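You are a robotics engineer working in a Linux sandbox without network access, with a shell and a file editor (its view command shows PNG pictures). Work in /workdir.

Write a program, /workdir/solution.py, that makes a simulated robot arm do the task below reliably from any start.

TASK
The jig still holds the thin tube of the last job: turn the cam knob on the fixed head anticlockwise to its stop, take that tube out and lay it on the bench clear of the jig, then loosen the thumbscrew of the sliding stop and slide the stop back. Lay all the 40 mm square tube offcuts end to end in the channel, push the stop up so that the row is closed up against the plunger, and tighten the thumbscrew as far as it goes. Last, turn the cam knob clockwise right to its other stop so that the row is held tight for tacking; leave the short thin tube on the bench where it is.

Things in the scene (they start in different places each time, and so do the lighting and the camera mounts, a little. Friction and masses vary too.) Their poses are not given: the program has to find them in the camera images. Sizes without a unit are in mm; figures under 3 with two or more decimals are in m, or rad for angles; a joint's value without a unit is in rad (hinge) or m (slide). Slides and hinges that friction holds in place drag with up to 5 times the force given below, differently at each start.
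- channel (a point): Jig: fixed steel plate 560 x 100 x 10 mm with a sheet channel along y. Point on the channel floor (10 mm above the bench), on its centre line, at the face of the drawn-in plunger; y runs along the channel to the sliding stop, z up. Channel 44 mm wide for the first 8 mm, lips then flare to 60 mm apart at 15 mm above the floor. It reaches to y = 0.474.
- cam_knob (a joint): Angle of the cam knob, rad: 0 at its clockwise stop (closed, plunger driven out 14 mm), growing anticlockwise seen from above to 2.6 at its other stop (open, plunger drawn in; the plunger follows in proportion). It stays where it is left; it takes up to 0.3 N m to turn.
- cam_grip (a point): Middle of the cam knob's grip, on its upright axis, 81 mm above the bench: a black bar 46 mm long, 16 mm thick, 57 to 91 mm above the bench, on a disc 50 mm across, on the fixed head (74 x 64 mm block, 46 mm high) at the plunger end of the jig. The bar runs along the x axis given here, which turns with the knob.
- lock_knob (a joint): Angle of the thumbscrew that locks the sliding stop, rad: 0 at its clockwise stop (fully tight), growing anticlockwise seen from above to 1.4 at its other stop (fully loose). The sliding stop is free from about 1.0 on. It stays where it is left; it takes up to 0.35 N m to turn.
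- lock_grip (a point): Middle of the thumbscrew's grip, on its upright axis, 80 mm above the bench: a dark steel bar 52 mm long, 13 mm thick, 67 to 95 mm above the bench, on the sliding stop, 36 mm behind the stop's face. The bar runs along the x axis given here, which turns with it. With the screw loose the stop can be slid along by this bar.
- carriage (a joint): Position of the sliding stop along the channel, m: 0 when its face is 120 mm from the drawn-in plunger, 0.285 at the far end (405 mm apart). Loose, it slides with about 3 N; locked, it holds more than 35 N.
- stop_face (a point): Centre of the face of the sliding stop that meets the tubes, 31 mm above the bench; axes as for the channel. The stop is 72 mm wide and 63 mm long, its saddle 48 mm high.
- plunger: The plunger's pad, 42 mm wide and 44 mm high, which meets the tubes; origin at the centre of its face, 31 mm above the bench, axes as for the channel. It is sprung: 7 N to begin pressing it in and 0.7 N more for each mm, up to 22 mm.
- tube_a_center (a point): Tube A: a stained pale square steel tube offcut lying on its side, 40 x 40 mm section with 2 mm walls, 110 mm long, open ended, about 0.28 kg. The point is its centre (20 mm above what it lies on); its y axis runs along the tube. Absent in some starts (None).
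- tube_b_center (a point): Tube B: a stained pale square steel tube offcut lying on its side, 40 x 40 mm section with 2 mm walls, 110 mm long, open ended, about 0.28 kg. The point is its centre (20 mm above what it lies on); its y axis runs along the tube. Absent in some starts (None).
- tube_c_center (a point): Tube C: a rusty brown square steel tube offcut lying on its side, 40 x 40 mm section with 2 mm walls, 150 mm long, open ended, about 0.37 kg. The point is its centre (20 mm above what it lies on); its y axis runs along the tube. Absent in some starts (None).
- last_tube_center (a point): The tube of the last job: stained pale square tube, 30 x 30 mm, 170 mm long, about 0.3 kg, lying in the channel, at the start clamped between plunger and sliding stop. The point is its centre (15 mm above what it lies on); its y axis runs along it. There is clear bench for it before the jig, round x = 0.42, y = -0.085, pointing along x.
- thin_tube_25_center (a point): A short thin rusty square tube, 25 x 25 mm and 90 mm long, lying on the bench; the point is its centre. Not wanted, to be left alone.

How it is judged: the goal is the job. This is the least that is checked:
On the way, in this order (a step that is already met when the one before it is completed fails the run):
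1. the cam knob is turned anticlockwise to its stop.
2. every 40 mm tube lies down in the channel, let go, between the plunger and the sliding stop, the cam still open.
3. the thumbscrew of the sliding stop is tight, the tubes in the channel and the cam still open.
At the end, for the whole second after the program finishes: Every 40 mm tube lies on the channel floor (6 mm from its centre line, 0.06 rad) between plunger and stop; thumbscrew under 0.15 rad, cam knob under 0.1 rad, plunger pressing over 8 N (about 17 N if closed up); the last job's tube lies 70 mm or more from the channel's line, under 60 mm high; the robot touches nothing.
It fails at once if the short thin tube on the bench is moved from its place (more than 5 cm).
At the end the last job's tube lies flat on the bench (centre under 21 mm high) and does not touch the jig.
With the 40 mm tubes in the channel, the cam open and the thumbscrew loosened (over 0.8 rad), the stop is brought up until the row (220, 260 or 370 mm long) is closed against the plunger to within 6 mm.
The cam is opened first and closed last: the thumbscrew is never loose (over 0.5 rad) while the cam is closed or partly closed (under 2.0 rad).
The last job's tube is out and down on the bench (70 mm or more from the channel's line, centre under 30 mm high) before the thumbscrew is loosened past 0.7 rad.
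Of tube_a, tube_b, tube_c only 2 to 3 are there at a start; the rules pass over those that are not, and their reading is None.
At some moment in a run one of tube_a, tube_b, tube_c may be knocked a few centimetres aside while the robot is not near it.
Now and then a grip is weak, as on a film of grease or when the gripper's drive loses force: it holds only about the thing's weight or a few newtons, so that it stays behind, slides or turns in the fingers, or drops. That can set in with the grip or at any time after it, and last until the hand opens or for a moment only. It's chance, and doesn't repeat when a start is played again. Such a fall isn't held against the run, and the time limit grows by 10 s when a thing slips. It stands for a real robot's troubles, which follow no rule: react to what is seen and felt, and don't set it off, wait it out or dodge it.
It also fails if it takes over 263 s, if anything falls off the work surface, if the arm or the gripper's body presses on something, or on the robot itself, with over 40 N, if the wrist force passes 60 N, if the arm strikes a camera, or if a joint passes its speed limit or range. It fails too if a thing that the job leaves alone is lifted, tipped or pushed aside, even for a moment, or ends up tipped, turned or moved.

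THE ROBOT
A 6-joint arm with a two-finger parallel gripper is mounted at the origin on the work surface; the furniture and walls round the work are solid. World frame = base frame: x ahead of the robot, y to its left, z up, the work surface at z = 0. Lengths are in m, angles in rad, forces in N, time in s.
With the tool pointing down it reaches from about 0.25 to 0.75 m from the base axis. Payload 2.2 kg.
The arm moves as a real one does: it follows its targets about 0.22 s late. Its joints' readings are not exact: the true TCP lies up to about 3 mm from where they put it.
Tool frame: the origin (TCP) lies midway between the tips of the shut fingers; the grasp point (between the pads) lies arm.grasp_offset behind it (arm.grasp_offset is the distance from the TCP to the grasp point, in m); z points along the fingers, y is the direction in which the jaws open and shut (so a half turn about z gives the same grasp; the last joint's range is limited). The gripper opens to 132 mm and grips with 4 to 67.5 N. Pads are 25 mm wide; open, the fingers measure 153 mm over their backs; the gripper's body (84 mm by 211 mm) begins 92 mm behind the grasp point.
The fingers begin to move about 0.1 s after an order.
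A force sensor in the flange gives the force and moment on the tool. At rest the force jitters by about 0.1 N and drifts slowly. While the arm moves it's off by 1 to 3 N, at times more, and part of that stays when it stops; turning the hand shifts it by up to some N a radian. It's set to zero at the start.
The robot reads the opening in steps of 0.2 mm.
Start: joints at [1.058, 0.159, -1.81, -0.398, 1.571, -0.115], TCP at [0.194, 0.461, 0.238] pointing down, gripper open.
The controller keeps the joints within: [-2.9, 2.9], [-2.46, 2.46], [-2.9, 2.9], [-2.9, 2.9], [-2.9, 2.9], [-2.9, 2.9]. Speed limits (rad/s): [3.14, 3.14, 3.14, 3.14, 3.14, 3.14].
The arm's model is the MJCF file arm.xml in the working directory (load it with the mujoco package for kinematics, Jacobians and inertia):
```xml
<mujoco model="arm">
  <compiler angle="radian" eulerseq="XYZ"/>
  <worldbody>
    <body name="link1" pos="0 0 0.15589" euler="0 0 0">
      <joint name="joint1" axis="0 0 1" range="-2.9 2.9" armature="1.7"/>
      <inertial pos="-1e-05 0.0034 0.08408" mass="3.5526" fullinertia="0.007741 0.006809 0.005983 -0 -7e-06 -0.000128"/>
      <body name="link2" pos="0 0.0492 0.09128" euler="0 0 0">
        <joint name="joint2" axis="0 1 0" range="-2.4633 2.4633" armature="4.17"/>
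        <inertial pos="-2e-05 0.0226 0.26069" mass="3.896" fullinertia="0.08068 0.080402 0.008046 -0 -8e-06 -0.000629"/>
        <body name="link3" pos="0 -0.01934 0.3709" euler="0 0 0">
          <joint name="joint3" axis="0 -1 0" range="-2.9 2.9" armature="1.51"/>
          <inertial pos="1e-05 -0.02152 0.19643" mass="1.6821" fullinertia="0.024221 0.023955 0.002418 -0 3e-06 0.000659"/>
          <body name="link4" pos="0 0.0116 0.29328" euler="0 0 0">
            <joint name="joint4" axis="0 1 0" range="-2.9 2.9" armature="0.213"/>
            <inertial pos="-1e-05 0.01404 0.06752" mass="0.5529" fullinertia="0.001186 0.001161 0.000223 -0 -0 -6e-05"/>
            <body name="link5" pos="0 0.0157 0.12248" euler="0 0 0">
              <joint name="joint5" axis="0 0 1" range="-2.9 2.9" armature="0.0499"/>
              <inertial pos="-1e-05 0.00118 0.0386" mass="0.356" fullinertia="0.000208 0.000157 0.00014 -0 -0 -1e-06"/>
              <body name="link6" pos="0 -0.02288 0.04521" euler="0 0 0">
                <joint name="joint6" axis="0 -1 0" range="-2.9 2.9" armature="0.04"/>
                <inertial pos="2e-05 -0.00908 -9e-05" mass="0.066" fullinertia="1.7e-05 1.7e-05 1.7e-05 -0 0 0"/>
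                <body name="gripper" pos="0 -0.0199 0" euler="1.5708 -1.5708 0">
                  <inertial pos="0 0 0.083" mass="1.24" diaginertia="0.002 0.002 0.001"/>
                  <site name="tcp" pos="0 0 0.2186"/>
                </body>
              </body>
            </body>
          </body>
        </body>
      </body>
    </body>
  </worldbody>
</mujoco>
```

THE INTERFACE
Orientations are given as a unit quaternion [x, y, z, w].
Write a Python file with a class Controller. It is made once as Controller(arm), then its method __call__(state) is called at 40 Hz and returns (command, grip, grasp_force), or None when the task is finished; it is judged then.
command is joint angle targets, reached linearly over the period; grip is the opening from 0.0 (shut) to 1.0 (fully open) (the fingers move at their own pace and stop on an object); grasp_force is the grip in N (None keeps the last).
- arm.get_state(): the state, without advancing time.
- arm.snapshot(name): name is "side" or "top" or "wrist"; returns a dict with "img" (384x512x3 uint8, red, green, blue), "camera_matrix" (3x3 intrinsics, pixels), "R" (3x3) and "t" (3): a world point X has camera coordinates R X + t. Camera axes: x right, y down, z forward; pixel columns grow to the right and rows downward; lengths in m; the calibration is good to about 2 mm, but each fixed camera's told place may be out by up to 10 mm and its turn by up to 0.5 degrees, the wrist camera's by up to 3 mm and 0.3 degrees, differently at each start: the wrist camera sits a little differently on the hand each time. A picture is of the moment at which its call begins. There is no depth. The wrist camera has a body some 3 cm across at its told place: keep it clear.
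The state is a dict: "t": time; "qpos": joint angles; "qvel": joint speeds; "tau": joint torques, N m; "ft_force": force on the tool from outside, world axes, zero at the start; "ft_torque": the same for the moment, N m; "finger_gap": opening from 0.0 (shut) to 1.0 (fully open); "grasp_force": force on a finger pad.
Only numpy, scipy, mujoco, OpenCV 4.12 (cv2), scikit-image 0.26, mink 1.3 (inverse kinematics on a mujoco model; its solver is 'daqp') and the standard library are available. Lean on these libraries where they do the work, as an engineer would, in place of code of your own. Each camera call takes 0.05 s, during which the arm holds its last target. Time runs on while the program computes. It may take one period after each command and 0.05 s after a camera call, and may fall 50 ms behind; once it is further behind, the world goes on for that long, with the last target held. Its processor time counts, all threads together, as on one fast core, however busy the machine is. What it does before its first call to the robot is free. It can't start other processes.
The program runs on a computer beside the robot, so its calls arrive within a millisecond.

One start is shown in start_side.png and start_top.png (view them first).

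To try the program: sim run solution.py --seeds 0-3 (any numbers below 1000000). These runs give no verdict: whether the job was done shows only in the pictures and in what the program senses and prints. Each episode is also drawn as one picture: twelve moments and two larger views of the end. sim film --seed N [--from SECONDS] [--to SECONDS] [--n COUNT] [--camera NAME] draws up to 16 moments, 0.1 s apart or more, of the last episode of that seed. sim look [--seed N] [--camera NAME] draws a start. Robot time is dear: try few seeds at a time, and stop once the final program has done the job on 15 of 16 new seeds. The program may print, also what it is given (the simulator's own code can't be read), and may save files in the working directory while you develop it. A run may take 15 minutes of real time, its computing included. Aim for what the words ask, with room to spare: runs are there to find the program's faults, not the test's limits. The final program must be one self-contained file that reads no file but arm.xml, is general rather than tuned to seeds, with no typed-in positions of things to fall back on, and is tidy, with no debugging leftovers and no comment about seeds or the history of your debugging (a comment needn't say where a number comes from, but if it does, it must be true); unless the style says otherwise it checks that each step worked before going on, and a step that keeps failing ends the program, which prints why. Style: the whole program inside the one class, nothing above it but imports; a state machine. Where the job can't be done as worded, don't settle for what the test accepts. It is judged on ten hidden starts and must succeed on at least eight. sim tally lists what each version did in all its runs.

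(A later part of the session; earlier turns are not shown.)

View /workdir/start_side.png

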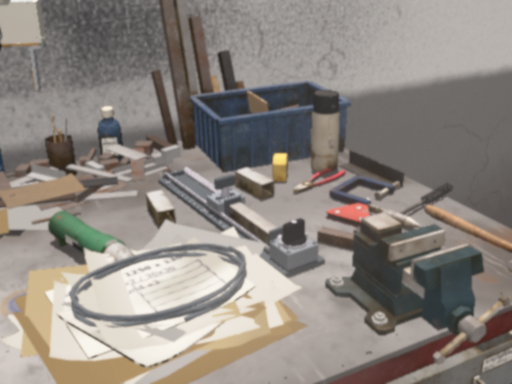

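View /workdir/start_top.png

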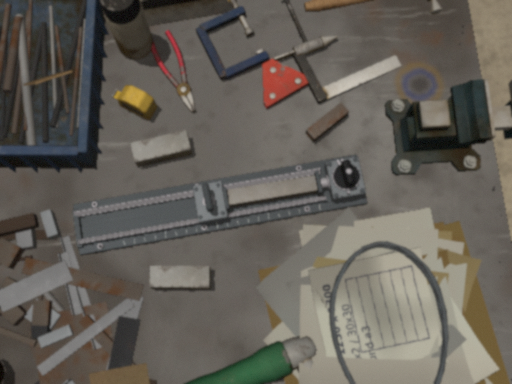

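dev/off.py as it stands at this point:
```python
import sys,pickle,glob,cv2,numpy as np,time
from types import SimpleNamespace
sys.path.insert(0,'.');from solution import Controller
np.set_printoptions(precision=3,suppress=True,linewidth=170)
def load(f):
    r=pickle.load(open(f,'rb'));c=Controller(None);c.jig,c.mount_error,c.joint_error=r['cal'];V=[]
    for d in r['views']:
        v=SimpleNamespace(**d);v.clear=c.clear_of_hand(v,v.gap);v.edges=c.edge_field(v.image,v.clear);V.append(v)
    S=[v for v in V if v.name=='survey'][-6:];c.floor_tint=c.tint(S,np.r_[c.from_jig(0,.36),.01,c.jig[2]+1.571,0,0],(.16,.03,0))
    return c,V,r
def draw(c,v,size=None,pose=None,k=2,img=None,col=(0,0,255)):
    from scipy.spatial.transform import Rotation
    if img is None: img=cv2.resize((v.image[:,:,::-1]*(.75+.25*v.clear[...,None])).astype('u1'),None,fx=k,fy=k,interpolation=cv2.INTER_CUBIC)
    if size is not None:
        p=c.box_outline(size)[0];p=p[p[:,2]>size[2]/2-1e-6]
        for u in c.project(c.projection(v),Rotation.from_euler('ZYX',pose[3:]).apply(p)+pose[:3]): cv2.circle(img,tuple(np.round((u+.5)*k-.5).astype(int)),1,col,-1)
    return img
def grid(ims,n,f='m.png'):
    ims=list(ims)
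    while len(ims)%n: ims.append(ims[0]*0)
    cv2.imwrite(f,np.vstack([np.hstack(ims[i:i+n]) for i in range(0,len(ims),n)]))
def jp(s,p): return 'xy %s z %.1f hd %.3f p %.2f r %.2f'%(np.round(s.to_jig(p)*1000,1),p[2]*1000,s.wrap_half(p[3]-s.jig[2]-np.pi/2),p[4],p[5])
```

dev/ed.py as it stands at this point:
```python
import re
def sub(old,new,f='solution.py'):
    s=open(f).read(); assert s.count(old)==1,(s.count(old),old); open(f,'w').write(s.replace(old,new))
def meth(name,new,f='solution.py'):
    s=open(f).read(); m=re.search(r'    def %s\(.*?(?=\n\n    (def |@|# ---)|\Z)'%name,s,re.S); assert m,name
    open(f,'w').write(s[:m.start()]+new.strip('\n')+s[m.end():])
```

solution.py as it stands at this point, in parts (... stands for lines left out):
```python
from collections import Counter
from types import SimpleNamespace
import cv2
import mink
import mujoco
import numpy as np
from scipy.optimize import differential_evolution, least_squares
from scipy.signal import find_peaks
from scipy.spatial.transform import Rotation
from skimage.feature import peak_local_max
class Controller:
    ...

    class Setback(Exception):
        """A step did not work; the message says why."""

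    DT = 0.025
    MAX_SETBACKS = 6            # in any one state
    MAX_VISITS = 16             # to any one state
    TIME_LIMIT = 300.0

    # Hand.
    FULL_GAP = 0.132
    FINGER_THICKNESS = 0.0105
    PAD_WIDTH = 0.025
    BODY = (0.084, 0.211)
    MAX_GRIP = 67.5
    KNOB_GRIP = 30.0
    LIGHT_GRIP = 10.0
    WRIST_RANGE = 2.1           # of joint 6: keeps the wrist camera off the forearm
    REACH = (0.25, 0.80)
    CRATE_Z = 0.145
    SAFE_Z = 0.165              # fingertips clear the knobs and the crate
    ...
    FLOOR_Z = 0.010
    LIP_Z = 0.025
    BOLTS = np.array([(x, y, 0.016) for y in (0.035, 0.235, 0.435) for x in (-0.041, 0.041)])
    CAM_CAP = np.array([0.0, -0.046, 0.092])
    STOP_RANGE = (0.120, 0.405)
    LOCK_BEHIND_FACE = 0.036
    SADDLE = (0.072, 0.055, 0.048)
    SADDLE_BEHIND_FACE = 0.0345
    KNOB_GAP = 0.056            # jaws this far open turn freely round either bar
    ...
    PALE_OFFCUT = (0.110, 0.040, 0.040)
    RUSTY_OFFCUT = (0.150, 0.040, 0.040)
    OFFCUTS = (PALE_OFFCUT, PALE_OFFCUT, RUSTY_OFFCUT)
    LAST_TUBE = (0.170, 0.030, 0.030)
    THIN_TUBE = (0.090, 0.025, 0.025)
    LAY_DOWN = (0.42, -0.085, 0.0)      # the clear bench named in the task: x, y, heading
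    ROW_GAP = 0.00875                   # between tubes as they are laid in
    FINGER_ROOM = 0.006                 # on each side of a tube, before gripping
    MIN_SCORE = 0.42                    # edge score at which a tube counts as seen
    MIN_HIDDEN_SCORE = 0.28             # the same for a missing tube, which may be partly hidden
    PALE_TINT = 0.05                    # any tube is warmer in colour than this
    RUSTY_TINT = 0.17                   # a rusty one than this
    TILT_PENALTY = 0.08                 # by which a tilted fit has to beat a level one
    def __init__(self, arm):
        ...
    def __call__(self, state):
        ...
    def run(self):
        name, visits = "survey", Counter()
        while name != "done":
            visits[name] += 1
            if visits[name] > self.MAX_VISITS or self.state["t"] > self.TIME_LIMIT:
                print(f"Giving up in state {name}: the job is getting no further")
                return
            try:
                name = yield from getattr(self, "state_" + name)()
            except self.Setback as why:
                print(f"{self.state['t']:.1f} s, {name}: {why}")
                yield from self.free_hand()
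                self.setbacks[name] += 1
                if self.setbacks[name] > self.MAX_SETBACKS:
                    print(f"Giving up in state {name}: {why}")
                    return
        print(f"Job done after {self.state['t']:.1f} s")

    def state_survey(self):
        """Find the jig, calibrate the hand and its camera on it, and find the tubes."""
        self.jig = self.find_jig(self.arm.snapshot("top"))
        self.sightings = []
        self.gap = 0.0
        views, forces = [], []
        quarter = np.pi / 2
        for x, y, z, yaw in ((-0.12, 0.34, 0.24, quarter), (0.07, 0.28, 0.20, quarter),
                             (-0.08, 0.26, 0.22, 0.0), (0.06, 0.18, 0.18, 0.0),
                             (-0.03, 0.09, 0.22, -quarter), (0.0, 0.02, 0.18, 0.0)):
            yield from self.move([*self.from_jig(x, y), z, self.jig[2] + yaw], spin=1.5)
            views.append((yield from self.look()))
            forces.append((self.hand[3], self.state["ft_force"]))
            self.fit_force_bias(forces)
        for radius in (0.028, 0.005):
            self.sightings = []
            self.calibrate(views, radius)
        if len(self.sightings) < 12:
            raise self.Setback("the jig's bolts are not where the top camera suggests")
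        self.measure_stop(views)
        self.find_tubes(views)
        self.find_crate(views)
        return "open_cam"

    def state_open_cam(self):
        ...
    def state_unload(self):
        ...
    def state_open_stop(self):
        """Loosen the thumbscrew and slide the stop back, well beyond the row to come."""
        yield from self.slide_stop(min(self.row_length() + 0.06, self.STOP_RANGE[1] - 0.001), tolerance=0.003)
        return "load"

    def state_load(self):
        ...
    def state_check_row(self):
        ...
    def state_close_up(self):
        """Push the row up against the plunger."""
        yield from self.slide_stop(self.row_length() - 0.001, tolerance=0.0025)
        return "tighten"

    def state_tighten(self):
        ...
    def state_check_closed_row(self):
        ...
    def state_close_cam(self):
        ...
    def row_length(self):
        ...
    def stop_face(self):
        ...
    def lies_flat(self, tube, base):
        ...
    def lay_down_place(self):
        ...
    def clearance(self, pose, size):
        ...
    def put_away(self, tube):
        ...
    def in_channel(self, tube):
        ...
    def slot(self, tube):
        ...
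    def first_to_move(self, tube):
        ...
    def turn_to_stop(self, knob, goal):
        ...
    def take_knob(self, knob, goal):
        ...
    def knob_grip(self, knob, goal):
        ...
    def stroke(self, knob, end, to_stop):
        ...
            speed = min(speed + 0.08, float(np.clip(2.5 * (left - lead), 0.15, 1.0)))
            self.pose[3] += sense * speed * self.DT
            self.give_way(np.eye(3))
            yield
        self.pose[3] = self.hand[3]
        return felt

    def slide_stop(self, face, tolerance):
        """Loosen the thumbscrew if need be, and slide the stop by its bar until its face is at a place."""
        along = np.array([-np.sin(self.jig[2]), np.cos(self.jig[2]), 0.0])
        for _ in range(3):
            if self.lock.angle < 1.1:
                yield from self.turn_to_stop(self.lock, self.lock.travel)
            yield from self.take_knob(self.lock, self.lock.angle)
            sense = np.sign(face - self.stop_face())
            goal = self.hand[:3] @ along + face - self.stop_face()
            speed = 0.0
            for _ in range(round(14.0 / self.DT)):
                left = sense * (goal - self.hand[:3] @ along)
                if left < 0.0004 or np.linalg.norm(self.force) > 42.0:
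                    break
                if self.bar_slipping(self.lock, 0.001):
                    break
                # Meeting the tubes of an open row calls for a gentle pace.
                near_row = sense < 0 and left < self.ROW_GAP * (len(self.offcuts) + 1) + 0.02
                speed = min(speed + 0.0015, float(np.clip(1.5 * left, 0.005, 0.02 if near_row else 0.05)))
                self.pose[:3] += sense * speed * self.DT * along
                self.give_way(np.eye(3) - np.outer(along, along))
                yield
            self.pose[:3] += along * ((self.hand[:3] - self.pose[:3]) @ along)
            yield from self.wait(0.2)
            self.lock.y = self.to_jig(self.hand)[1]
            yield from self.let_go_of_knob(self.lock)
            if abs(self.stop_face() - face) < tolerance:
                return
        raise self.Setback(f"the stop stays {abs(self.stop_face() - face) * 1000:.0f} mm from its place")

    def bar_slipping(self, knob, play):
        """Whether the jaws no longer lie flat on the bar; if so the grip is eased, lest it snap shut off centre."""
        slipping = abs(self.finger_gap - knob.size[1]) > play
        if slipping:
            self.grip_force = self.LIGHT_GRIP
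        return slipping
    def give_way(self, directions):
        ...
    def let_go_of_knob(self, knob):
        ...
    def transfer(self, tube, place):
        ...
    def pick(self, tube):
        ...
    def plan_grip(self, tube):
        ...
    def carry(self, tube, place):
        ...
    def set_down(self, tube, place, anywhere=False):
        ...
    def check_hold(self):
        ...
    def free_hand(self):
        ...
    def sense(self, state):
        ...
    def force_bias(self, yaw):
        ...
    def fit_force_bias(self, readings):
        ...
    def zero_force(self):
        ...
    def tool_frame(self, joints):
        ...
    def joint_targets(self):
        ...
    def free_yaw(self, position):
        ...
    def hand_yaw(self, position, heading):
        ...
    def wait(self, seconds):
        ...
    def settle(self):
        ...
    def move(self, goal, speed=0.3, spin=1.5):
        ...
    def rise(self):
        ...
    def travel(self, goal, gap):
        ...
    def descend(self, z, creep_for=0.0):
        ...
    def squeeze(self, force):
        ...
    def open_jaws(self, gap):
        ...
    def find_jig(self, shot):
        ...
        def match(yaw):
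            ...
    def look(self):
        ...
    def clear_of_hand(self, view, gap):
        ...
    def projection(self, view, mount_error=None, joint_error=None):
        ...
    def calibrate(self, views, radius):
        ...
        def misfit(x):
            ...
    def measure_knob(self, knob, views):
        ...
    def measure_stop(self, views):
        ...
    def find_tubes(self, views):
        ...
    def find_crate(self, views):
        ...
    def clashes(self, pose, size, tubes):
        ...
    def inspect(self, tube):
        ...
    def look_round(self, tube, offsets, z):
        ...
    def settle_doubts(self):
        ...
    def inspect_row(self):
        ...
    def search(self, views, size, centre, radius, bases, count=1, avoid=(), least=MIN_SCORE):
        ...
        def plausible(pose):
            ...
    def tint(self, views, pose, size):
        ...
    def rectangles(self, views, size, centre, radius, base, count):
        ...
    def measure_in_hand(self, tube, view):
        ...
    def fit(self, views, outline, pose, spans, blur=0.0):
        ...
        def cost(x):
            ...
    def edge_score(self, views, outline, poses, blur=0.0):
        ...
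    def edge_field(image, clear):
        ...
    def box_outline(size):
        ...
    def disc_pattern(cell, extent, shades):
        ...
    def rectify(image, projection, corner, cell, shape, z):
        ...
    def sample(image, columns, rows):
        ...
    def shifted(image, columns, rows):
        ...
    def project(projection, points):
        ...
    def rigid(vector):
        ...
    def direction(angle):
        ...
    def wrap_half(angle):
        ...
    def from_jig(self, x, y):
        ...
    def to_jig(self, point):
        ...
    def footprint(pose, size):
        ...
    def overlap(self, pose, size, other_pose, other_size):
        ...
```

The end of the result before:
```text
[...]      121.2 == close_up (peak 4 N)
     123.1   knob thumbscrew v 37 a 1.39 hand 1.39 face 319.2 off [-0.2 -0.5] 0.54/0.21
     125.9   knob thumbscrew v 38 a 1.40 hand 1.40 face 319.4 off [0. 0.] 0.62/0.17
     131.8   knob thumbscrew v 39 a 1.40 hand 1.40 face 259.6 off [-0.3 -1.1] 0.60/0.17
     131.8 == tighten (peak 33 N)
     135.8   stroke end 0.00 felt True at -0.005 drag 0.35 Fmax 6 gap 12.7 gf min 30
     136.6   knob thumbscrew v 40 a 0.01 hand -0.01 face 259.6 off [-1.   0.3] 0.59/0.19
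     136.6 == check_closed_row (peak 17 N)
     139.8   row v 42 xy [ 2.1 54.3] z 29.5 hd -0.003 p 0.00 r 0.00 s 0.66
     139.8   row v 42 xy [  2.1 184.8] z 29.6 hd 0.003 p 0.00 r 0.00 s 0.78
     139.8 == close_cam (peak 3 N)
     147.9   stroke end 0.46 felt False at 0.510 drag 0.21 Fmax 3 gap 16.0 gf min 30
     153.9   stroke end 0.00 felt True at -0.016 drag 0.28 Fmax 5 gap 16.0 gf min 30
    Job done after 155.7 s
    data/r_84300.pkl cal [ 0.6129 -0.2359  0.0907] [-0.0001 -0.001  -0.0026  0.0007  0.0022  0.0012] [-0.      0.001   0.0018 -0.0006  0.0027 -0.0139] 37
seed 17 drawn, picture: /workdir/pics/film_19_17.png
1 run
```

```bash
cd /workdir; python3 - <<'E'
import sys;sys.path.insert(0,'dev')
from off import *
for f,spans in (('data/r_84300.pkl',((90.6,93.3,5),(74.4,78.5,5))),('data/r_97167.pkl',((99.5,102.2,8),(69,74,5),(140.3,145,5)))):
 c,V,r=load(f)
 for a,b,k in spans:
  print()
  for l in [l for l in r['log'] if a<l['t']<b][::k]: print('%.2f'%l['t'],c.to_jig(l['hand'])*1e3,'%.1f'%(l['hand'][2]*1e3),(c.to_jig(l['pose'])-c.to_jig(l['hand']))*1e3,'%.1f'%((l['pose']-l['hand'])[2]*1e3),np.round(l['force'],0),np.round(l['qvel'][:5],3))
E
```

```text

90.61 [ 2.476 66.585] 86.3 [-2.544 -2.329] -0.2 [ 0. -0. -4.] [-0.047 -0.024 -0.059 -0.033  0.002]
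90.73 [ 0.91  65.058] 86.3 [-0.977 -0.802] -0.1 [-1.  0. -3.] [-0.011 -0.01  -0.019 -0.014 -0.004]
90.91 [ 0.249 64.573] 86.2 [-0.317 -1.518] -0.0 [-0.  0. -3.] [-0.005 -0.001 -0.004  0.001 -0.002]
91.03 [ 0.003 63.956] 86.2 [-0.071 -0.901] -0.0 [ 0. -0. -4.] [-0.008  0.001 -0.     0.002  0.   ]
91.16 [-0.188 63.45 ] 86.2 [ 0.121 -0.395] -1.5 [-0.  0.  0.] [-0.004 -0.     0.003  0.001  0.001]
91.28 [-0.095 63.223] 86.2 [ 0.028 -0.167] -5.3 [-0. -0. -0.] [ 0.001  0.     0.003 -0.029  0.011]
91.41 [ 1.263 62.507] 87.2 [-1.331  0.549] -10.1 [-0. -0.  1.] [-0.002  0.002 -0.02  -0.067  0.001]
91.53 [ 1.24  62.505] 84.4 [-1.307  0.55 ] -11.0 [-0. -0.  1.] [-0.001  0.066 -0.031 -0.067 -0.003]
91.66 [ 0.378 62.893] 78.5 [-0.446  0.162] -8.8 [-1. -0.  1.] [-0.     0.075 -0.026 -0.078  0.001]
91.78 [ 0.118 63.009] 73.6 [-0.185  0.046] -7.7 [-0.  1.  1.] [ 0.001  0.062 -0.021 -0.077  0.001]
91.91 [ 0.056 63.037] 69.4 [-0.123  0.019] -7.3 [-1. -0.  1.] [ 0.     0.06  -0.021 -0.077  0.   ]
92.03 [ 0.01  63.058] 65.5 [-0.077 -0.002] -7.1 [-1.  0.  1.] [-0.002  0.057 -0.021 -0.078  0.003]
92.16 [-0.007 63.067] 61.7 [-0.06  -0.012] -7.0 [-0. -0.  1.] [ 0.001  0.057 -0.022 -0.079 -0.   ]
92.28 [-0.014 63.08 ] 57.9 [-0.053 -0.024] -7.0 [-1. -1.  1.] [ 0.001  0.055 -0.021 -0.075  0.   ]
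92.41 [-0.02  63.083] 54.1 [-0.047 -0.027] -7.0 [-0. -0.  0.] [ 0.     0.057 -0.019 -0.076  0.002]
92.53 [-0.029 63.083] 50.4 [-0.039 -0.027] -7.0 [-1. -0.  1.] [ 0.     0.06  -0.019 -0.077 -0.   ]
92.66 [-0.024 63.08 ] 46.6 [-0.044 -0.025] -7.0 [-1. -0.  1.] [ 0.001  0.056 -0.016 -0.075  0.   ]
92.78 [-0.026 63.091] 42.9 [-0.041 -0.035] -6.6 [-1. -0.  1.] [-0.003  0.058 -0.016 -0.073  0.001]
92.91 [-0.079 63.107] 39.2 [ 0.011 -0.052] -4.8 [-1.  1.  0.] [-0.002  0.053 -0.015 -0.062 -0.001]
93.03 [-0.064 63.103] 36.4 [-0.003 -0.047] -3.9 [-1.  0.  3.] [ 0.002  0.033 -0.002 -0.06  -0.002]
93.16 [ 1.04  62.538] 36.4 [-1.107  0.518] 1.0 [-2.  0.  9.] [-0.001 -0.002  0.001  0.002 -0.001]
93.28 [ 1.035 62.543] 36.4 [-1.102  0.512] 1.0 [-2.  0.  8.] [-0.    -0.002  0.001 -0.001 -0.   ]

74.42 [  0.055 219.01 ] 71.9 [-0.112  0.274] 0.1 [ 3. -0. -2.] [ 0.001 -0.     0.001 -0.002  0.001]
74.54 [  0.06 219.01] 71.9 [-0.117  0.386] 0.1 [ 3. -0. -2.] [-0.003  0.001 -0.002  0.005 -0.001]
74.67 [  0.059 219.011] 71.9 [-0.116  1.323] 0.1 [ 3. -1. -2.] [ 0.002  0.001  0.001 -0.001 -0.001]
74.79 [  0.056 219.06 ] 71.9 [-0.114  3.148] 0.1 [ 3. -3. -2.] [ 0.004  0.002  0.004 -0.001 -0.005]
74.92 [  0.057 219.124] 71.9 [-0.115  5.897] 0.1 [ 4. -7. -4.] [ 0.006  0.001 -0.001 -0.001 -0.021]
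75.04 [  0.034 219.248] 71.9 [-0.079  9.522] 0.1 [  6. -11.  -5.] [ 0.011 -0.002 -0.005 -0.006 -0.014]
75.17 [  0.078 221.358] 71.9 [-0.099 12.097] 0.1 [  4. -10.   2.] [ 0.04   0.002 -0.002  0.001 -0.001]
75.29 [  0.164 224.634] 71.8 [-0.187 14.447] 0.3 [ -1. -11.  13.] [ 0.055 -0.    -0.006 -0.002 -0.009]
75.42 [  0.217 228.912] 71.7 [-0.312 16.412] 0.8 [ -5. -11.  16.] [ 0.07  -0.011 -0.014 -0.003  0.003]
75.54 [  0.192 234.531] 71.7 [-0.321 17.046] 1.1 [ -3. -12.  15.] [ 0.075 -0.014 -0.018 -0.003  0.001]
75.67 [  0.166 240.643] 71.8 [-0.301 17.185] 1.4 [ -1. -11.  12.] [ 0.082 -0.008 -0.013 -0.004 -0.003]
75.79 [  0.15  246.909] 71.8 [-0.287 17.169] 1.5 [ -1. -11.   9.] [ 0.087 -0.006 -0.011 -0.002  0.001]
75.92 [  0.139 253.19 ] 71.8 [-0.277 17.138] 1.7 [  1. -11.   8.] [ 0.084 -0.007 -0.008 -0.001 -0.003]
76.04 [  0.132 259.47 ] 71.8 [-0.271 17.107] 1.8 [  3. -10.   7.] [ 0.084 -0.004 -0.008  0.    -0.001]
76.17 [  0.124 265.743] 71.8 [-0.265 17.085] 1.8 [  3. -10.   6.] [ 0.084 -0.003 -0.004 -0.004  0.   ]
76.29 [  0.121 272.006] 71.8 [-0.263 17.072] 1.9 [  3. -11.   6.] [ 0.081 -0.005 -0.003 -0.001  0.   ]
76.42 [  0.13  278.261] 71.8 [-0.273 17.066] 2.0 [  3. -12.   6.] [ 0.083 -0.003 -0.004  0.003  0.   ]
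76.54 [  0.128 284.508] 71.8 [-0.273 17.07 ] 2.0 [  3. -11.   4.] [ 0.083 -0.001 -0.     0.002  0.   ]
76.67 [  0.14  290.753] 71.8 [-0.285 17.074] 2.0 [  2. -11.   6.] [ 0.083 -0.001  0.001 -0.003 -0.002]
76.79 [  0.124 297.012] 71.8 [-0.271 17.066] 2.1 [  3. -11.   4.] [ 0.082 -0.    -0.003 -0.002 -0.002]
76.92 [  0.071 303.263] 71.8 [-0.211 17.064] 2.1 [  6. -10.   3.] [ 0.087  0.002  0.003 -0.001  0.003]
77.04 [  0.01  309.484] 71.9 [-0.016 17.081] 2.0 [ 11. -10.  -1.] [ 0.082  0.001  0.    -0.001  0.003]
77.17 [ -0.081 315.671] 71.9 [ 0.363 17.118] 2.0 [16. -9. -6.] [ 0.085 -0.002  0.    -0.002 -0.   ]
77.29 [ -0.203 321.8  ] 72.0 [ 0.965 17.195] 1.7 [ 23. -10. -12.] [ 0.082  0.     0.003 -0.002 -0.001]
77.42 [ -0.254 327.868] 72.1 [ 1.61  16.767] 1.2 [ 25. -10. -22.] [ 0.077  0.005  0.008  0.002 -0.001]
77.54 [ -0.099 333.806] 72.0 [ 1.952 15.353] 0.8 [ 17. -10. -13.] [ 0.081  0.009  0.017  0.017 -0.002]
77.67 [ -0.004 339.222] 72.0 [ 2.109 13.418] 0.7 [ 11. -10.  -7.] [ 0.066  0.01   0.02   0.019 -0.   ]
77.79 [  0.079 343.711] 71.9 [ 2.111 11.513] 0.7 [  6. -10.  -3.] [0.054 0.007 0.016 0.013 0.   ]
77.92 [  0.112 347.219] 71.9 [2.077 9.866] 0.7 [  4. -11.  -0.] [ 0.042  0.003  0.012  0.007 -0.   ]
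78.04 [  0.127 349.851] 71.9 [2.062 8.538] 0.7 [  3. -11.   0.] [ 0.03   0.004  0.008  0.006 -0.002]
78.17 [  0.126 351.738] 71.9 [2.062 7.546] 0.7 [  3. -10.   0.] [0.021 0.004 0.011 0.001 0.001]
78.29 [  0.136 353.087] 71.9 [2.052 6.844] 0.7 [  2. -10.   1.] [0.016 0.004 0.003 0.002 0.003]
78.42 [  0.132 354.032] 71.9 [2.056 6.524] 0.7 [  2. -11.   1.] [ 0.01   0.002  0.004  0.003 -0.   ]

99.54 [ 1.145 84.834] 86.4 [-1.165 -1.173] -0.2 [ 0.  0. -3.] [-0.016 -0.005 -0.022 -0.015  0.   ]
99.74 [ 0.302 83.842] 86.2 [-0.323 -0.625] -0.1 [ 0.  1. -3.] [-0.004 -0.    -0.006 -0.001  0.002]
99.94 [ 0.257 83.269] 86.2 [-0.278 -0.052] -5.3 [-0. -0. -0.] [-0.001  0.001 -0.012 -0.035  0.002]
100.14 [ 1.303 82.705] 86.0 [-1.323  0.511] -11.1 [-0.  0.  0.] [ 0.001  0.044 -0.019 -0.077 -0.002]
100.34 [ 0.358 83.121] 77.5 [-0.378  0.096] -8.6 [ 0. -0. -0.] [-0.002  0.078 -0.025 -0.082 -0.002]
100.54 [ 0.124 83.232] 70.3 [-0.145 -0.016] -7.4 [-0. -0.  0.] [-0.002  0.06  -0.023 -0.083 -0.001]
100.74 [ 0.064 83.26 ] 64.0 [-0.084 -0.044] -7.1 [ 0. -1. -1.] [-0.003  0.059 -0.022 -0.079  0.003]
100.94 [ 0.042 83.273] 57.9 [-0.063 -0.056] -7.0 [0. 0. 0.] [-0.001  0.062 -0.02  -0.081 -0.001]
101.14 [ 0.033 83.276] 51.9 [-0.053 -0.059] -7.0 [-1. -0. -1.] [ 0.002  0.061 -0.02  -0.079  0.003]
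101.34 [ 0.03  83.285] 45.9 [-0.051 -0.069] -7.0 [-0.  0. -0.] [ 0.001  0.059 -0.015 -0.08   0.   ]
101.54 [ 0.006 83.285] 39.9 [-0.026 -0.068] -5.1 [0. 0. 0.] [ 0.     0.06  -0.012 -0.07  -0.001]
101.74 [-0.012 83.297] 35.5 [-0.009 -0.081] -3.7 [-1. -0. -0.] [-0.001  0.035 -0.006 -0.048  0.001]
101.94 [ 0.042 83.271] 32.3 [-0.062 -0.054] -3.6 [-0. -1. -1.] [-0.001  0.031 -0.002 -0.043 -0.001]
102.14 [ 0.888 82.806] 30.4 [-0.909  0.411] 1.0 [-2. -0.  9.] [ 0.001  0.015  0.003 -0.055  0.001]

69.01 [ -0.08  217.636] 71.3 [ 0.059 -0.425] 0.7 [-0.  0. -0.] [-0.001 -0.002  0.    -0.001  0.003]
69.13 [ -0.077 217.635] 71.3 [ 0.056 -0.424] 0.7 [0. 0. 0.] [ 0.001 -0.001 -0.002 -0.002 -0.   ]
69.26 [ -0.108 217.386] 71.3 [ 0.086 -0.175] 0.7 [-0. -0. -0.] [-0.01   0.001 -0.003 -0.002 -0.001]
69.38 [ -0.203 216.971] 71.3 [0.182 0.24 ] 0.7 [0. 0. 0.] [-0.002 -0.001 -0.003  0.014 -0.   ]
69.51 [ -0.148 216.903] 71.3 [0.583 0.233] 0.6 [11.  1. -7.] [-0.002 -0.002  0.003 -0.001  0.001]
69.63 [ -0.131 216.893] 71.3 [1.189 0.141] 0.5 [13.  0. -8.] [ 0.    -0.001 -0.003 -0.001 -0.001]
69.76 [ -0.095 216.889] 71.3 [1.679 0.059] 0.4 [11.  0. -9.] [-0.001 -0.     0.002  0.005 -0.006]
69.88 [ -0.059 216.885] 71.3 [1.702 0.167] 0.3 [  9.   1. -10.] [ 0.003 -0.001  0.001  0.002  0.001]
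70.01 [ -0.057 216.883] 71.3 [1.849 1.081] 0.1 [  9.   1. -11.] [-0.002  0.001  0.002  0.008 -0.002]
70.13 [ -0.054 216.873] 71.4 [1.999 2.941] -0.2 [  9.   1. -12.] [-0.002 -0.002  0.001  0.001  0.   ]
70.26 [ -0.056 216.878] 71.4 [2.143 5.726] -0.4 [  9.   0. -12.] [ 0.002 -0.002  0.001  0.001 -0.002]
70.38 [ -0.059 216.883] 71.3 [2.288 9.447] -0.7 [  9.   0. -12.] [ 0.     0.002 -0.001  0.001  0.   ]
70.51 [ -0.081 216.992] 71.4 [ 2.465 14.001] -0.9 [ 11.  -6. -14.] [ 0.018  0.001 -0.001 -0.003 -0.034]
70.63 [ -0.087 217.624] 71.4 [ 2.69  18.957] -1.3 [ 12. -11. -15.] [ 0.036 -0.004 -0.002  0.002 -0.003]
70.76 [  0.088 221.087] 71.3 [ 2.572 21.723] -1.5 [  2. -12.  -8.] [ 0.062  0.    -0.003  0.004 -0.013]
70.88 [  0.296 225.704] 71.2 [ 2.247 23.375] -1.4 [-11. -14.   1.] [ 0.075 -0.001 -0.005  0.002 -0.016]
71.01 [  0.413 231.102] 71.1 [ 1.706 24.296] -1.1 [-18. -16.  14.] [ 0.083 -0.005 -0.008  0.    -0.008]
71.13 [  0.482 236.905] 71.0 [ 1.035 24.841] -0.5 [-22. -16.  24.] [ 0.087 -0.011 -0.013 -0.    -0.002]
71.26 [  0.366 243.312] 71.1 [ 0.669 24.762] -0.1 [-14. -15.  17.] [ 0.088 -0.011 -0.013  0.     0.002]
71.38 [  0.262 249.846] 71.1 [ 0.534 24.518] 0.1 [ -8. -14.   9.] [ 0.087 -0.004 -0.011 -0.002  0.001]
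71.51 [  0.213 256.293] 71.2 [ 0.491 24.336] 0.2 [ -4. -13.   5.] [ 0.088 -0.005 -0.012 -0.007  0.   ]
71.63 [  0.188 262.636] 71.2 [ 0.494 24.246] 0.2 [ -2. -13.   5.] [ 0.087 -0.001 -0.007 -0.001 -0.001]
71.76 [  0.195 268.935] 71.2 [ 0.48  24.199] 0.2 [ -2. -13.   4.] [ 0.088  0.001 -0.001 -0.001 -0.002]
71.88 [  0.208 275.206] 71.2 [ 0.443 24.182] 0.2 [ -4. -14.   4.] [0.089 0.001 0.001 0.002 0.001]
72.01 [  0.221 281.479] 71.2 [ 0.363 24.17 ] 0.2 [ -4. -13.   5.] [ 0.088 -0.004 -0.001 -0.002  0.001]
72.13 [  0.205 287.765] 71.2 [ 0.329 24.142] 0.2 [ -3. -13.   5.] [ 0.088 -0.     0.     0.001  0.001]
72.26 [  0.149 294.044] 71.2 [ 0.386 24.112] 0.2 [  1. -12.   2.] [ 0.091 -0.001  0.003  0.     0.001]
72.38 [  0.071 300.294] 71.2 [ 0.463 24.113] 0.2 [  5. -13.  -1.] [ 0.085  0.001 -0.    -0.013  0.001]
72.51 [ -0.014 306.505] 71.3 [ 0.617 24.14 ] 0.1 [ 10. -11.  -7.] [ 0.085 -0.    -0.002 -0.004 -0.   ]
72.63 [ -0.127 312.659] 71.4 [ 0.997 24.192] -0.2 [ 18.  -9. -15.] [ 0.088  0.     0.001 -0.007 -0.002]
72.76 [ -0.196 318.751] 71.5 [ 1.484 24.282] -0.8 [ 21.  -8. -25.] [0.085 0.001 0.008 0.005 0.001]
72.88 [ -0.048 324.874] 71.4 [ 1.675 24.21 ] -1.3 [ 13. -11. -16.] [ 0.09   0.01   0.016  0.001 -0.002]
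73.01 [  0.067 331.12 ] 71.3 [ 1.618 23.028] -1.4 [  5. -12.  -8.] [0.088 0.01  0.019 0.014 0.   ]
73.13 [  0.135 336.924] 71.3 [ 1.55  21.167] -1.5 [  1. -12.  -4.] [ 0.076  0.01   0.018  0.011 -0.001]
73.26 [  0.163 341.835] 71.2 [ 1.522 19.207] -1.4 [ -0. -12.  -2.] [0.06  0.007 0.013 0.01  0.001]
73.38 [  0.181 345.73 ] 71.2 [ 1.501 17.457] -1.4 [ -2. -13.  -0.] [0.048 0.004 0.011 0.009 0.002]
73.51 [  0.193 348.696] 71.2 [ 1.481 16.013] -1.4 [ -2. -12.   0.] [ 0.036  0.001  0.009  0.008 -0.   ]
73.63 [  0.2   350.883] 71.2 [ 1.462 14.882] -1.4 [ -3. -13.   0.] [ 0.027  0.002  0.005  0.003 -0.   ]
73.76 [  0.196 352.439] 71.2 [ 1.439 14.052] -1.4 [ -3. -13.   1.] [ 0.022  0.002  0.009  0.002 -0.001]
73.88 [  0.2   353.539] 71.2 [ 1.419 13.579] -1.4 [ -2. -13.   1.] [ 0.013  0.001  0.003 -0.001 -0.   ]

140.32 [  0.14  355.456] 72.0 [-0.126  0.149] -0.0 [ 2. -0. -1.] [ 0.001 -0.001  0.    -0.     0.   ]
140.44 [  0.14  355.461] 72.0 [-0.126 -0.231] -0.0 [ 2. -0. -0.] [ 0.002 -0.001 -0.001 -0.002 -0.   ]
140.57 [  0.134 355.458] 72.0 [-0.12  -1.541] -0.0 [ 2. -1. -0.] [ 0.001 -0.     0.     0.002  0.002]
140.69 [  0.136 355.457] 72.0 [-0.122 -3.79 ] -0.0 [ 2. -1. -0.] [-0.     0.     0.004  0.003 -0.001]
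140.82 [  0.111 355.455] 72.0 [-0.097 -6.975] -0.0 [ 3.  0. -0.] [ 0.003 -0.    -0.004 -0.006  0.001]
140.94 [  0.139 355.302] 72.0 [ -0.124 -10.947] 0.0 [-0.  8.  5.] [-0.025 -0.001 -0.009 -0.011  0.045]
141.07 [  0.191 354.652] 71.9 [ -0.176 -15.36 ] 0.3 [-5. 12. 13.] [-0.031 -0.002 -0.008 -0.01  -0.004]
141.19 [  0.304 351.208] 71.8 [ -0.396 -17.873] 0.9 [-13.  11.  26.] [-0.06  -0.001 -0.008 -0.003 -0.003]
141.32 [  0.266 346.293] 71.8 [ -0.554 -19.176] 1.5 [-10.  10.  22.] [-0.075 -0.009 -0.015 -0.001  0.002]
141.44 [  0.22  340.395] 71.9 [ -0.575 -18.767] 2.0 [-7. 11. 17.] [-0.082 -0.008 -0.02  -0.006 -0.003]
141.57 [  0.169 334.405] 71.9 [ -0.526 -15.277] 2.2 [-4. 13. 13.] [-0.073 -0.009 -0.015 -0.002  0.002]
141.69 [  0.139 329.95 ] 71.9 [ -0.496 -13.322] 2.4 [-1. 11. 10.] [-0.055 -0.005 -0.007 -0.003 -0.002]
141.82 [  0.12  326.723] 72.0 [ -0.477 -12.595] 2.6 [-0. 13.  8.] [-0.04  -0.003 -0.005 -0.003  0.001]
141.94 [  0.106 323.98 ] 72.0 [ -0.463 -12.352] 2.6 [ 1. 13.  6.] [-0.038 -0.002 -0.006 -0.001  0.   ]
142.07 [  0.099 321.394] 72.0 [ -0.456 -12.266] 2.7 [ 1. 13.  6.] [-0.036 -0.005 -0.008 -0.001  0.001]
142.19 [  0.091 318.869] 72.0 [ -0.447 -12.241] 2.7 [ 1. 13.  5.] [-0.037 -0.002 -0.003  0.     0.003]
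142.32 [  0.087 316.355] 72.0 [ -0.443 -12.227] 2.8 [ 2. 12.  6.] [-0.038 -0.004 -0.005 -0.002  0.   ]
142.44 [  0.088 313.853] 72.0 [ -0.444 -12.225] 2.8 [ 1. 12.  4.] [-0.037 -0.001 -0.003  0.003 -0.   ]
142.57 [  0.081 311.447] 72.0 [ -0.437 -12.319] 2.8 [ 2. 13.  4.] [-0.032 -0.003 -0.001  0.001  0.004]
142.69 [  0.079 309.006] 72.0 [ -0.434 -12.378] 2.8 [ 2. 13.  4.] [-0.036 -0.004 -0.006  0.    -0.001]
142.82 [  0.081 306.521] 72.0 [ -0.435 -12.255] 2.8 [ 2. 14.  5.] [-0.036 -0.003 -0.002 -0.002  0.003]
142.94 [  0.076 304.069] 72.0 [ -0.426 -11.713] 2.9 [ 2. 13.  5.] [-0.034 -0.001 -0.002  0.001  0.002]
143.07 [  0.078 302.093] 72.0 [ -0.428 -11.231] 2.9 [ 2. 14.  5.] [-0.027 -0.001 -0.002  0.004 -0.001]
143.19 [  0.076 300.31 ] 72.0 [ -0.424 -10.6  ] 2.9 [ 2. 14.  5.] [-0.021  0.001  0.    -0.002 -0.001]
143.32 [  0.078 298.825] 72.0 [-0.426 -9.965] 2.9 [ 2. 14.  5.] [-0.021  0.    -0.003 -0.002 -0.003]
143.44 [  0.08  297.687] 72.0 [-0.427 -9.472] 2.9 [ 2. 14.  5.] [-0.016  0.001 -0.001 -0.001 -0.003]
143.57 [  0.078 296.82 ] 72.0 [-0.425 -9.23 ] 3.0 [ 1. 14.  5.] [-0.01  -0.002  0.001 -0.001  0.001]
143.69 [  0.079 296.112] 72.0 [-0.426 -9.148] 3.0 [ 2. 13.  5.] [-0.008 -0.    -0.002 -0.    -0.001]
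143.82 [  0.074 295.714] 72.0 [-0.422 -9.374] 3.0 [ 1. 15.  4.] [-0.002  0.     0.001  0.002  0.007]
143.94 [  0.073 295.679] 72.0 [-0.42  -9.964] 3.0 [ 1. 16.  5.] [-0.001 -0.001 -0.003  0.001  0.004]
144.07 [  0.071 295.639] 72.0 [ -0.418 -10.549] 3.0 [ 1. 18.  5.] [-0.005 -0.003 -0.001  0.002  0.007]
144.19 [  0.068 295.598] 72.0 [ -0.416 -11.133] 3.0 [ 0. 18.  5.] [-0.002 -0.003 -0.001 -0.002  0.008]
144.32 [  0.06  295.564] 72.0 [ -0.408 -11.724] 3.1 [ 0. 20.  4.] [-0.002  0.001 -0.001  0.003  0.008]
144.44 [  0.064 295.528] 72.0 [ -0.411 -12.314] 3.1 [-0. 21.  5.] [-0.003 -0.001  0.003  0.001  0.008]
144.57 [  0.058 295.188] 72.0 [-0.405 -0.   ] 3.1 [-0. 22.  5.] [-0.008  0.001 -0.     0.004  0.003]
144.69 [  0.057 295.008] 72.0 [-0.405  0.18 ] 3.1 [ 0. 20.  4.] [ 0.004  0.     0.003 -0.001 -0.004]
144.82 [  0.005 295.161] 72.0 [-0.353  0.027] 3.1 [ 4. 11.  2.] [ 0.01   0.002  0.001 -0.002 -0.022]
144.94 [ -0.866 293.325] 71.4 [0.518 1.863] 3.7 [0. 2. 1.] [-0.015  0.005 -0.017  0.006 -0.006]
```

```bash
cd /workdir; python3 - <<'E'
import sys;sys.path.insert(0,'dev')
from ed import *
meth('slide_stop','''
    def slide_stop(self, face, tolerance):
        """Loosen the thumbscrew if need be, and slide the stop by its bar until its face is at a place."""
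        for _ in range(3):
            if self.lock.angle < 1.1:
                yield from self.turn_to_stop(self.lock, self.lock.travel)
            yield from self.take_knob(self.lock, self.lock.angle)
            yield from self.push(face - self.stop_face())
            self.lock.y = self.to_jig(self.hand)[1]
            yield from self.let_go_of_knob(self.lock)
            if abs(self.stop_face() - face) < tolerance:
                return
        raise self.Setback(f"the stop stays {abs(self.stop_face() - face) * 1000:.0f} mm from its place")

    def push(self, distance):
        """Move the gripped thumbscrew along the channel, going by where the hand really is."""
        along = np.sign(distance) * np.array([*self.direction(self.jig[2] + np.pi / 2), 0.0])
        sideways = np.eye(3) - np.outer(along, along)
        goal, speed = self.hand[:3] @ along + abs(distance), 0.0
        for _ in range(round(16.0 / self.DT)):
            left = goal - self.hand[:3] @ along
            if left < 0.0004 or np.linalg.norm(self.force) > 42.0 or self.bar_slipping(self.lock, 0.001):
                break
            pace = 0.02 if distance < 0 else 0.05 if np.linalg.norm(sideways @ self.force) < 12.0 else 0.025
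            speed = min(speed + 0.0015, float(np.clip(1.5 * left, 0.005, pace)))
            self.pose[:3] += speed * self.DT * along
            self.give_way(1.6 * sideways)
            yield
        self.pose[:3] += along * ((self.hand[:3] - self.pose[:3]) @ along)
        yield from self.wait(0.2)
''')
sub("        views, forces = [], []\n","        views, forces = [], [(self.hand[3], self.state[\"ft_force\"])]\n")
sub("    TIME_LIMIT = 300.0\n","")
sub(' or self.state["t"] > self.TIME_LIMIT','')
E
python3 dev/mk.py dev/t.py; sim run dev/t.py --seeds 100-105 > dev/r1.log; grep -E "^seed|peaks| s, |done|Giving|Trace|Error|v 5 |== (load|tighten) \(peak [2-9]|  grip \[-?[1-9]|cal" dev/r1.log
```

```text
seed 100: ran (145.86 s, 9.13 s of it while the program computed)
  peaks (forces smoothed over 0.04 s; joint_speed as a share of its limit): {'wrist_N': 23.34, 'joint_speed': 0.57}
      11.5   search 0.17 v 5 0.1s xy [ 0.1 99.9] z 26.0 hd -0.005 p 0.00 r 0.00 s 0.68
      11.5   search 0.11 v 5 0.7s xy [-151.4  275.3] z 20.5 hd 0.310 p 0.00 r 0.00 s 0.67
      11.5   search 0.15 v 5 0.7s xy [102.4 318.7] z 20.5 hd -0.116 p 0.00 r 0.00 s 0.61 | xy [-145.6  256.1] z 19.9 hd 0.309 p 0.00 r 0.00 s 0.44
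      11.5   search 0.09 v 5 0.6s xy [127.5  -2.6] z 13.1 hd 0.750 p 0.00 r 0.00 s 0.67
     121.0 == tighten (peak 25 N)
    Job done after 144.4 s
    data/r_98857.pkl cal [ 0.6019 -0.2103  0.0356] [ 0.0002  0.0016 -0.0003 -0.      0.0018  0.0012] [-0.      0.0005  0.001  -0.0013  0.0028 -0.0134] 37
seed 101: ran (145.58 s, 9.16 s of it while the program computed)
  peaks (forces smoothed over 0.04 s; joint_speed as a share of its limit): {'wrist_N': 28.65, 'joint_speed': 0.56}
      11.5   search 0.17 v 5 0.1s xy [-0.8 98. ] z 25.7 hd -0.009 p 0.00 r 0.00 s 0.67
      11.5   search 0.11 v 5 0.6s xy [105.8 301.9] z 20.5 hd -0.111 p 0.00 r 0.00 s 0.66 | xy [ 90.9 190.6] z 21.0 hd -0.186 p 0.00 r 0.00 s 0.44 | xy [ 84.6 157.3] z 20.3 hd -0.182 p 0.00 r 0.00 s 0.42
      11.5   search 0.15 v 5 0.8s xy [ 85.1 160.1] z 20.7 hd -0.185 p 0.00 r 0.00 s 0.66
      11.5   search 0.09 v 5 0.7s xy [104.9   0.2] z 12.8 hd 0.636 p 0.00 r 0.00 s 0.66
      65.8 == load (peak 29 N)
      82.8 == load (peak 9 N)
     120.0 == tighten (peak 28 N)
    Job done after 144.1 s
    data/r_99007.pkl cal [ 0.6231 -0.2231  0.1286] [ 0.001   0.0009 -0.0011 -0.002   0.0003  0.0005] [-0.      0.0003  0.001  -0.0008  0.003  -0.0079] 37
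seed 102: ran (170.46 s, 11.68 s of it while the program computed)
  peaks (forces smoothed over 0.04 s; joint_speed as a share of its limit): {'wrist_N': 29.37, 'joint_speed': 0.57}
      11.4   search 0.17 v 5 0.1s xy [ 1.6 99.5] z 26.0 hd 0.000 p 0.00 r 0.00 s 0.67
      11.4   search 0.11 v 5 0.7s xy [-118.3  281.6] z 21.4 hd 0.065 p 0.00 r 0.00 s 0.67 | xy [130.5 311.1] z 21.2 hd 0.025 p 0.00 r 0.00 s 0.62
      11.4   search 0.15 v 5 0.7s xy [117.8 134.3] z 20.6 hd 0.117 p 0.00 r 0.00 s 0.63 | xy [-117.1  261.5] z 21.0 hd 0.060 p 0.00 r 0.00 s 0.46
      11.4   search 0.09 v 5 0.7s xy [130.2 -13.8] z 13.6 hd 0.148 p 0.00 r 0.00 s 0.68
      67.9 == load (peak 30 N)
     109.6   grip [-10.   20.1  40.1  52. ]
    113.6 s, load: the fingers struck something on the way down to a tube
     117.5   grip [-35.   19.7  39.7  52. ]
     145.1 == tighten (peak 25 N)
    Job done after 168.9 s
    data/r_96807.pkl cal [ 0.59   -0.2105  0.0786] [-0.0001 -0.0022  0.0017 -0.0004  0.0025  0.0011] [-0.     -0.0004 -0.     -0.002   0.0028 -0.009 ] 37
seed 103: ran (164.9 s, 10.7 s of it while the program computed)
  peaks (forces smoothed over 0.04 s; joint_speed as a share of its limit): {'wrist_N': 38.34, 'joint_speed': 0.56}
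      11.4   search 0.17 v 5 0.1s xy [-1.7 95.7] z 25.9 hd -0.005 p 0.00 r 0.00 s 0.66
      11.4   search 0.11 v 5 0.7s xy [112.6 134. ] z 21.4 hd 0.023 p 0.00 r 0.00 s 0.64 | xy [135.8 336.5] z 20.2 hd -0.508 p 0.00 r 0.00 s 0.45
      11.4   search 0.15 v 5 0.7s xy [136.7 338.2] z 20.4 hd -0.508 p 0.00 r 0.00 s 0.67
      11.4   search 0.09 v 5 0.6s xy [110.9 -21. ] z 12.7 hd -0.000 p 0.00 r 0.00 s 0.66
      66.0 == load (peak 41 N)
    96.2 s, load: the grip on a tube is only 17 N
      98.5 == load (peak 6 N)
    105.8 s, load: the grip on a tube is only 22 N
     108.1 == load (peak 3 N)
     140.2 == tighten (peak 26 N)
    Job done after 163.3 s
    data/r_97699.pkl cal [ 0.6128 -0.2298  0.1744] [ 0.0018  0.0006  0.0002 -0.002   0.0011  0.0008] [-0.      0.0005  0.0008 -0.0008  0.0029 -0.0119] 38
seed 104: ran (160.98 s, 10.98 s of it while the program computed)
  peaks (forces smoothed over 0.04 s; joint_speed as a share of its limit): {'wrist_N': 18.27, 'joint_speed': 0.56}
      11.4   search 0.17 v 5 0.1s xy [ 0.5 99. ] z 26.0 hd 0.007 p 0.00 r 0.00 s 0.69
      11.4   search 0.11 v 5 0.7s xy [106.5 321.1] z 20.7 hd 0.171 p 0.00 r 0.00 s 0.70 | xy [-151.   290.9] z 21.2 hd -0.003 p 0.00 r 0.00 s 0.62 | xy [ 94.7 160.9] z 20.8 hd -0.164 p 0.00 r 0.00 s 0.54
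      11.4   search 0.15 v 5 0.7s xy [ 91.6 141.4] z 20.7 hd -0.162 p 0.00 r 0.00 s 0.68
      11.4   search 0.09 v 5 0.5s xy [116.5  -4.3] z 13.4 hd 0.238 p 0.00 r 0.00 s 0.68
    Job done after 159.5 s
    data/r_98979.pkl cal [ 0.6045 -0.2048  0.0492] [-0.0004  0.0013 -0.0008  0.0004  0.0025  0.0013] [ 0.      0.0003  0.0012 -0.0006  0.0022 -0.0098] 37
seed 105: ran (144.33 s, 8.63 s of it while the program computed)
  peaks (forces smoothed over 0.04 s; joint_speed as a share of its limit): {'wrist_N': 31.88, 'joint_speed': 0.56}
      11.3   search 0.17 v 5 0.1s xy [ 1.7 98.5] z 25.8 hd 0.008 p 0.00 r 0.00 s 0.70
      11.3   search 0.11 v 5 0.6s xy [104.7 274.5] z 20.6 hd 0.002 p 0.00 r 0.00 s 0.71 | xy [ 90.4 100.6] z 20.2 hd 0.221 p 0.00 r 0.00 s 0.66
      11.3   search 0.15 v 5 0.7s xy [104.8 254.4] z 20.7 hd 0.004 p 0.00 r 0.00 s 0.49 | xy [94.8 81. ] z 20.1 hd 0.221 p 0.00 r 0.00 s 0.44
      11.3   search 0.09 v 5 0.4s xy [113.2 -61.7] z 12.9 hd 0.704 p 0.00 r 0.00 s 0.68
      64.5 == load (peak 33 N)
      82.0 == load (peak 8 N)
      88.3   grip [-35.   27.   40.3  52. ]
     119.1 == tighten (peak 26 N)
    Job done after 142.9 s
    data/r_97036.pkl cal [ 0.6113 -0.1859  0.1142] [ 0.0032 -0.0006 -0.0014  0.0003  0.0005  0.0003] [ 0.      0.0002  0.0015 -0.0008  0.0021 -0.0064] 36
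seed 100 drawn, picture: /workdir/pics/film_25_100.png
seed 101 drawn, picture: /workdir/pics/film_25_101.png
seed 102 drawn, picture: /workdir/pics/film_25_102.png
seed 103 drawn, picture: /workdir/pics/film_25_103.png
seed 104 drawn, picture: /workdir/pics/film_25_104.png
seed 105 drawn, picture: /workdir/pics/film_25_105.png
```

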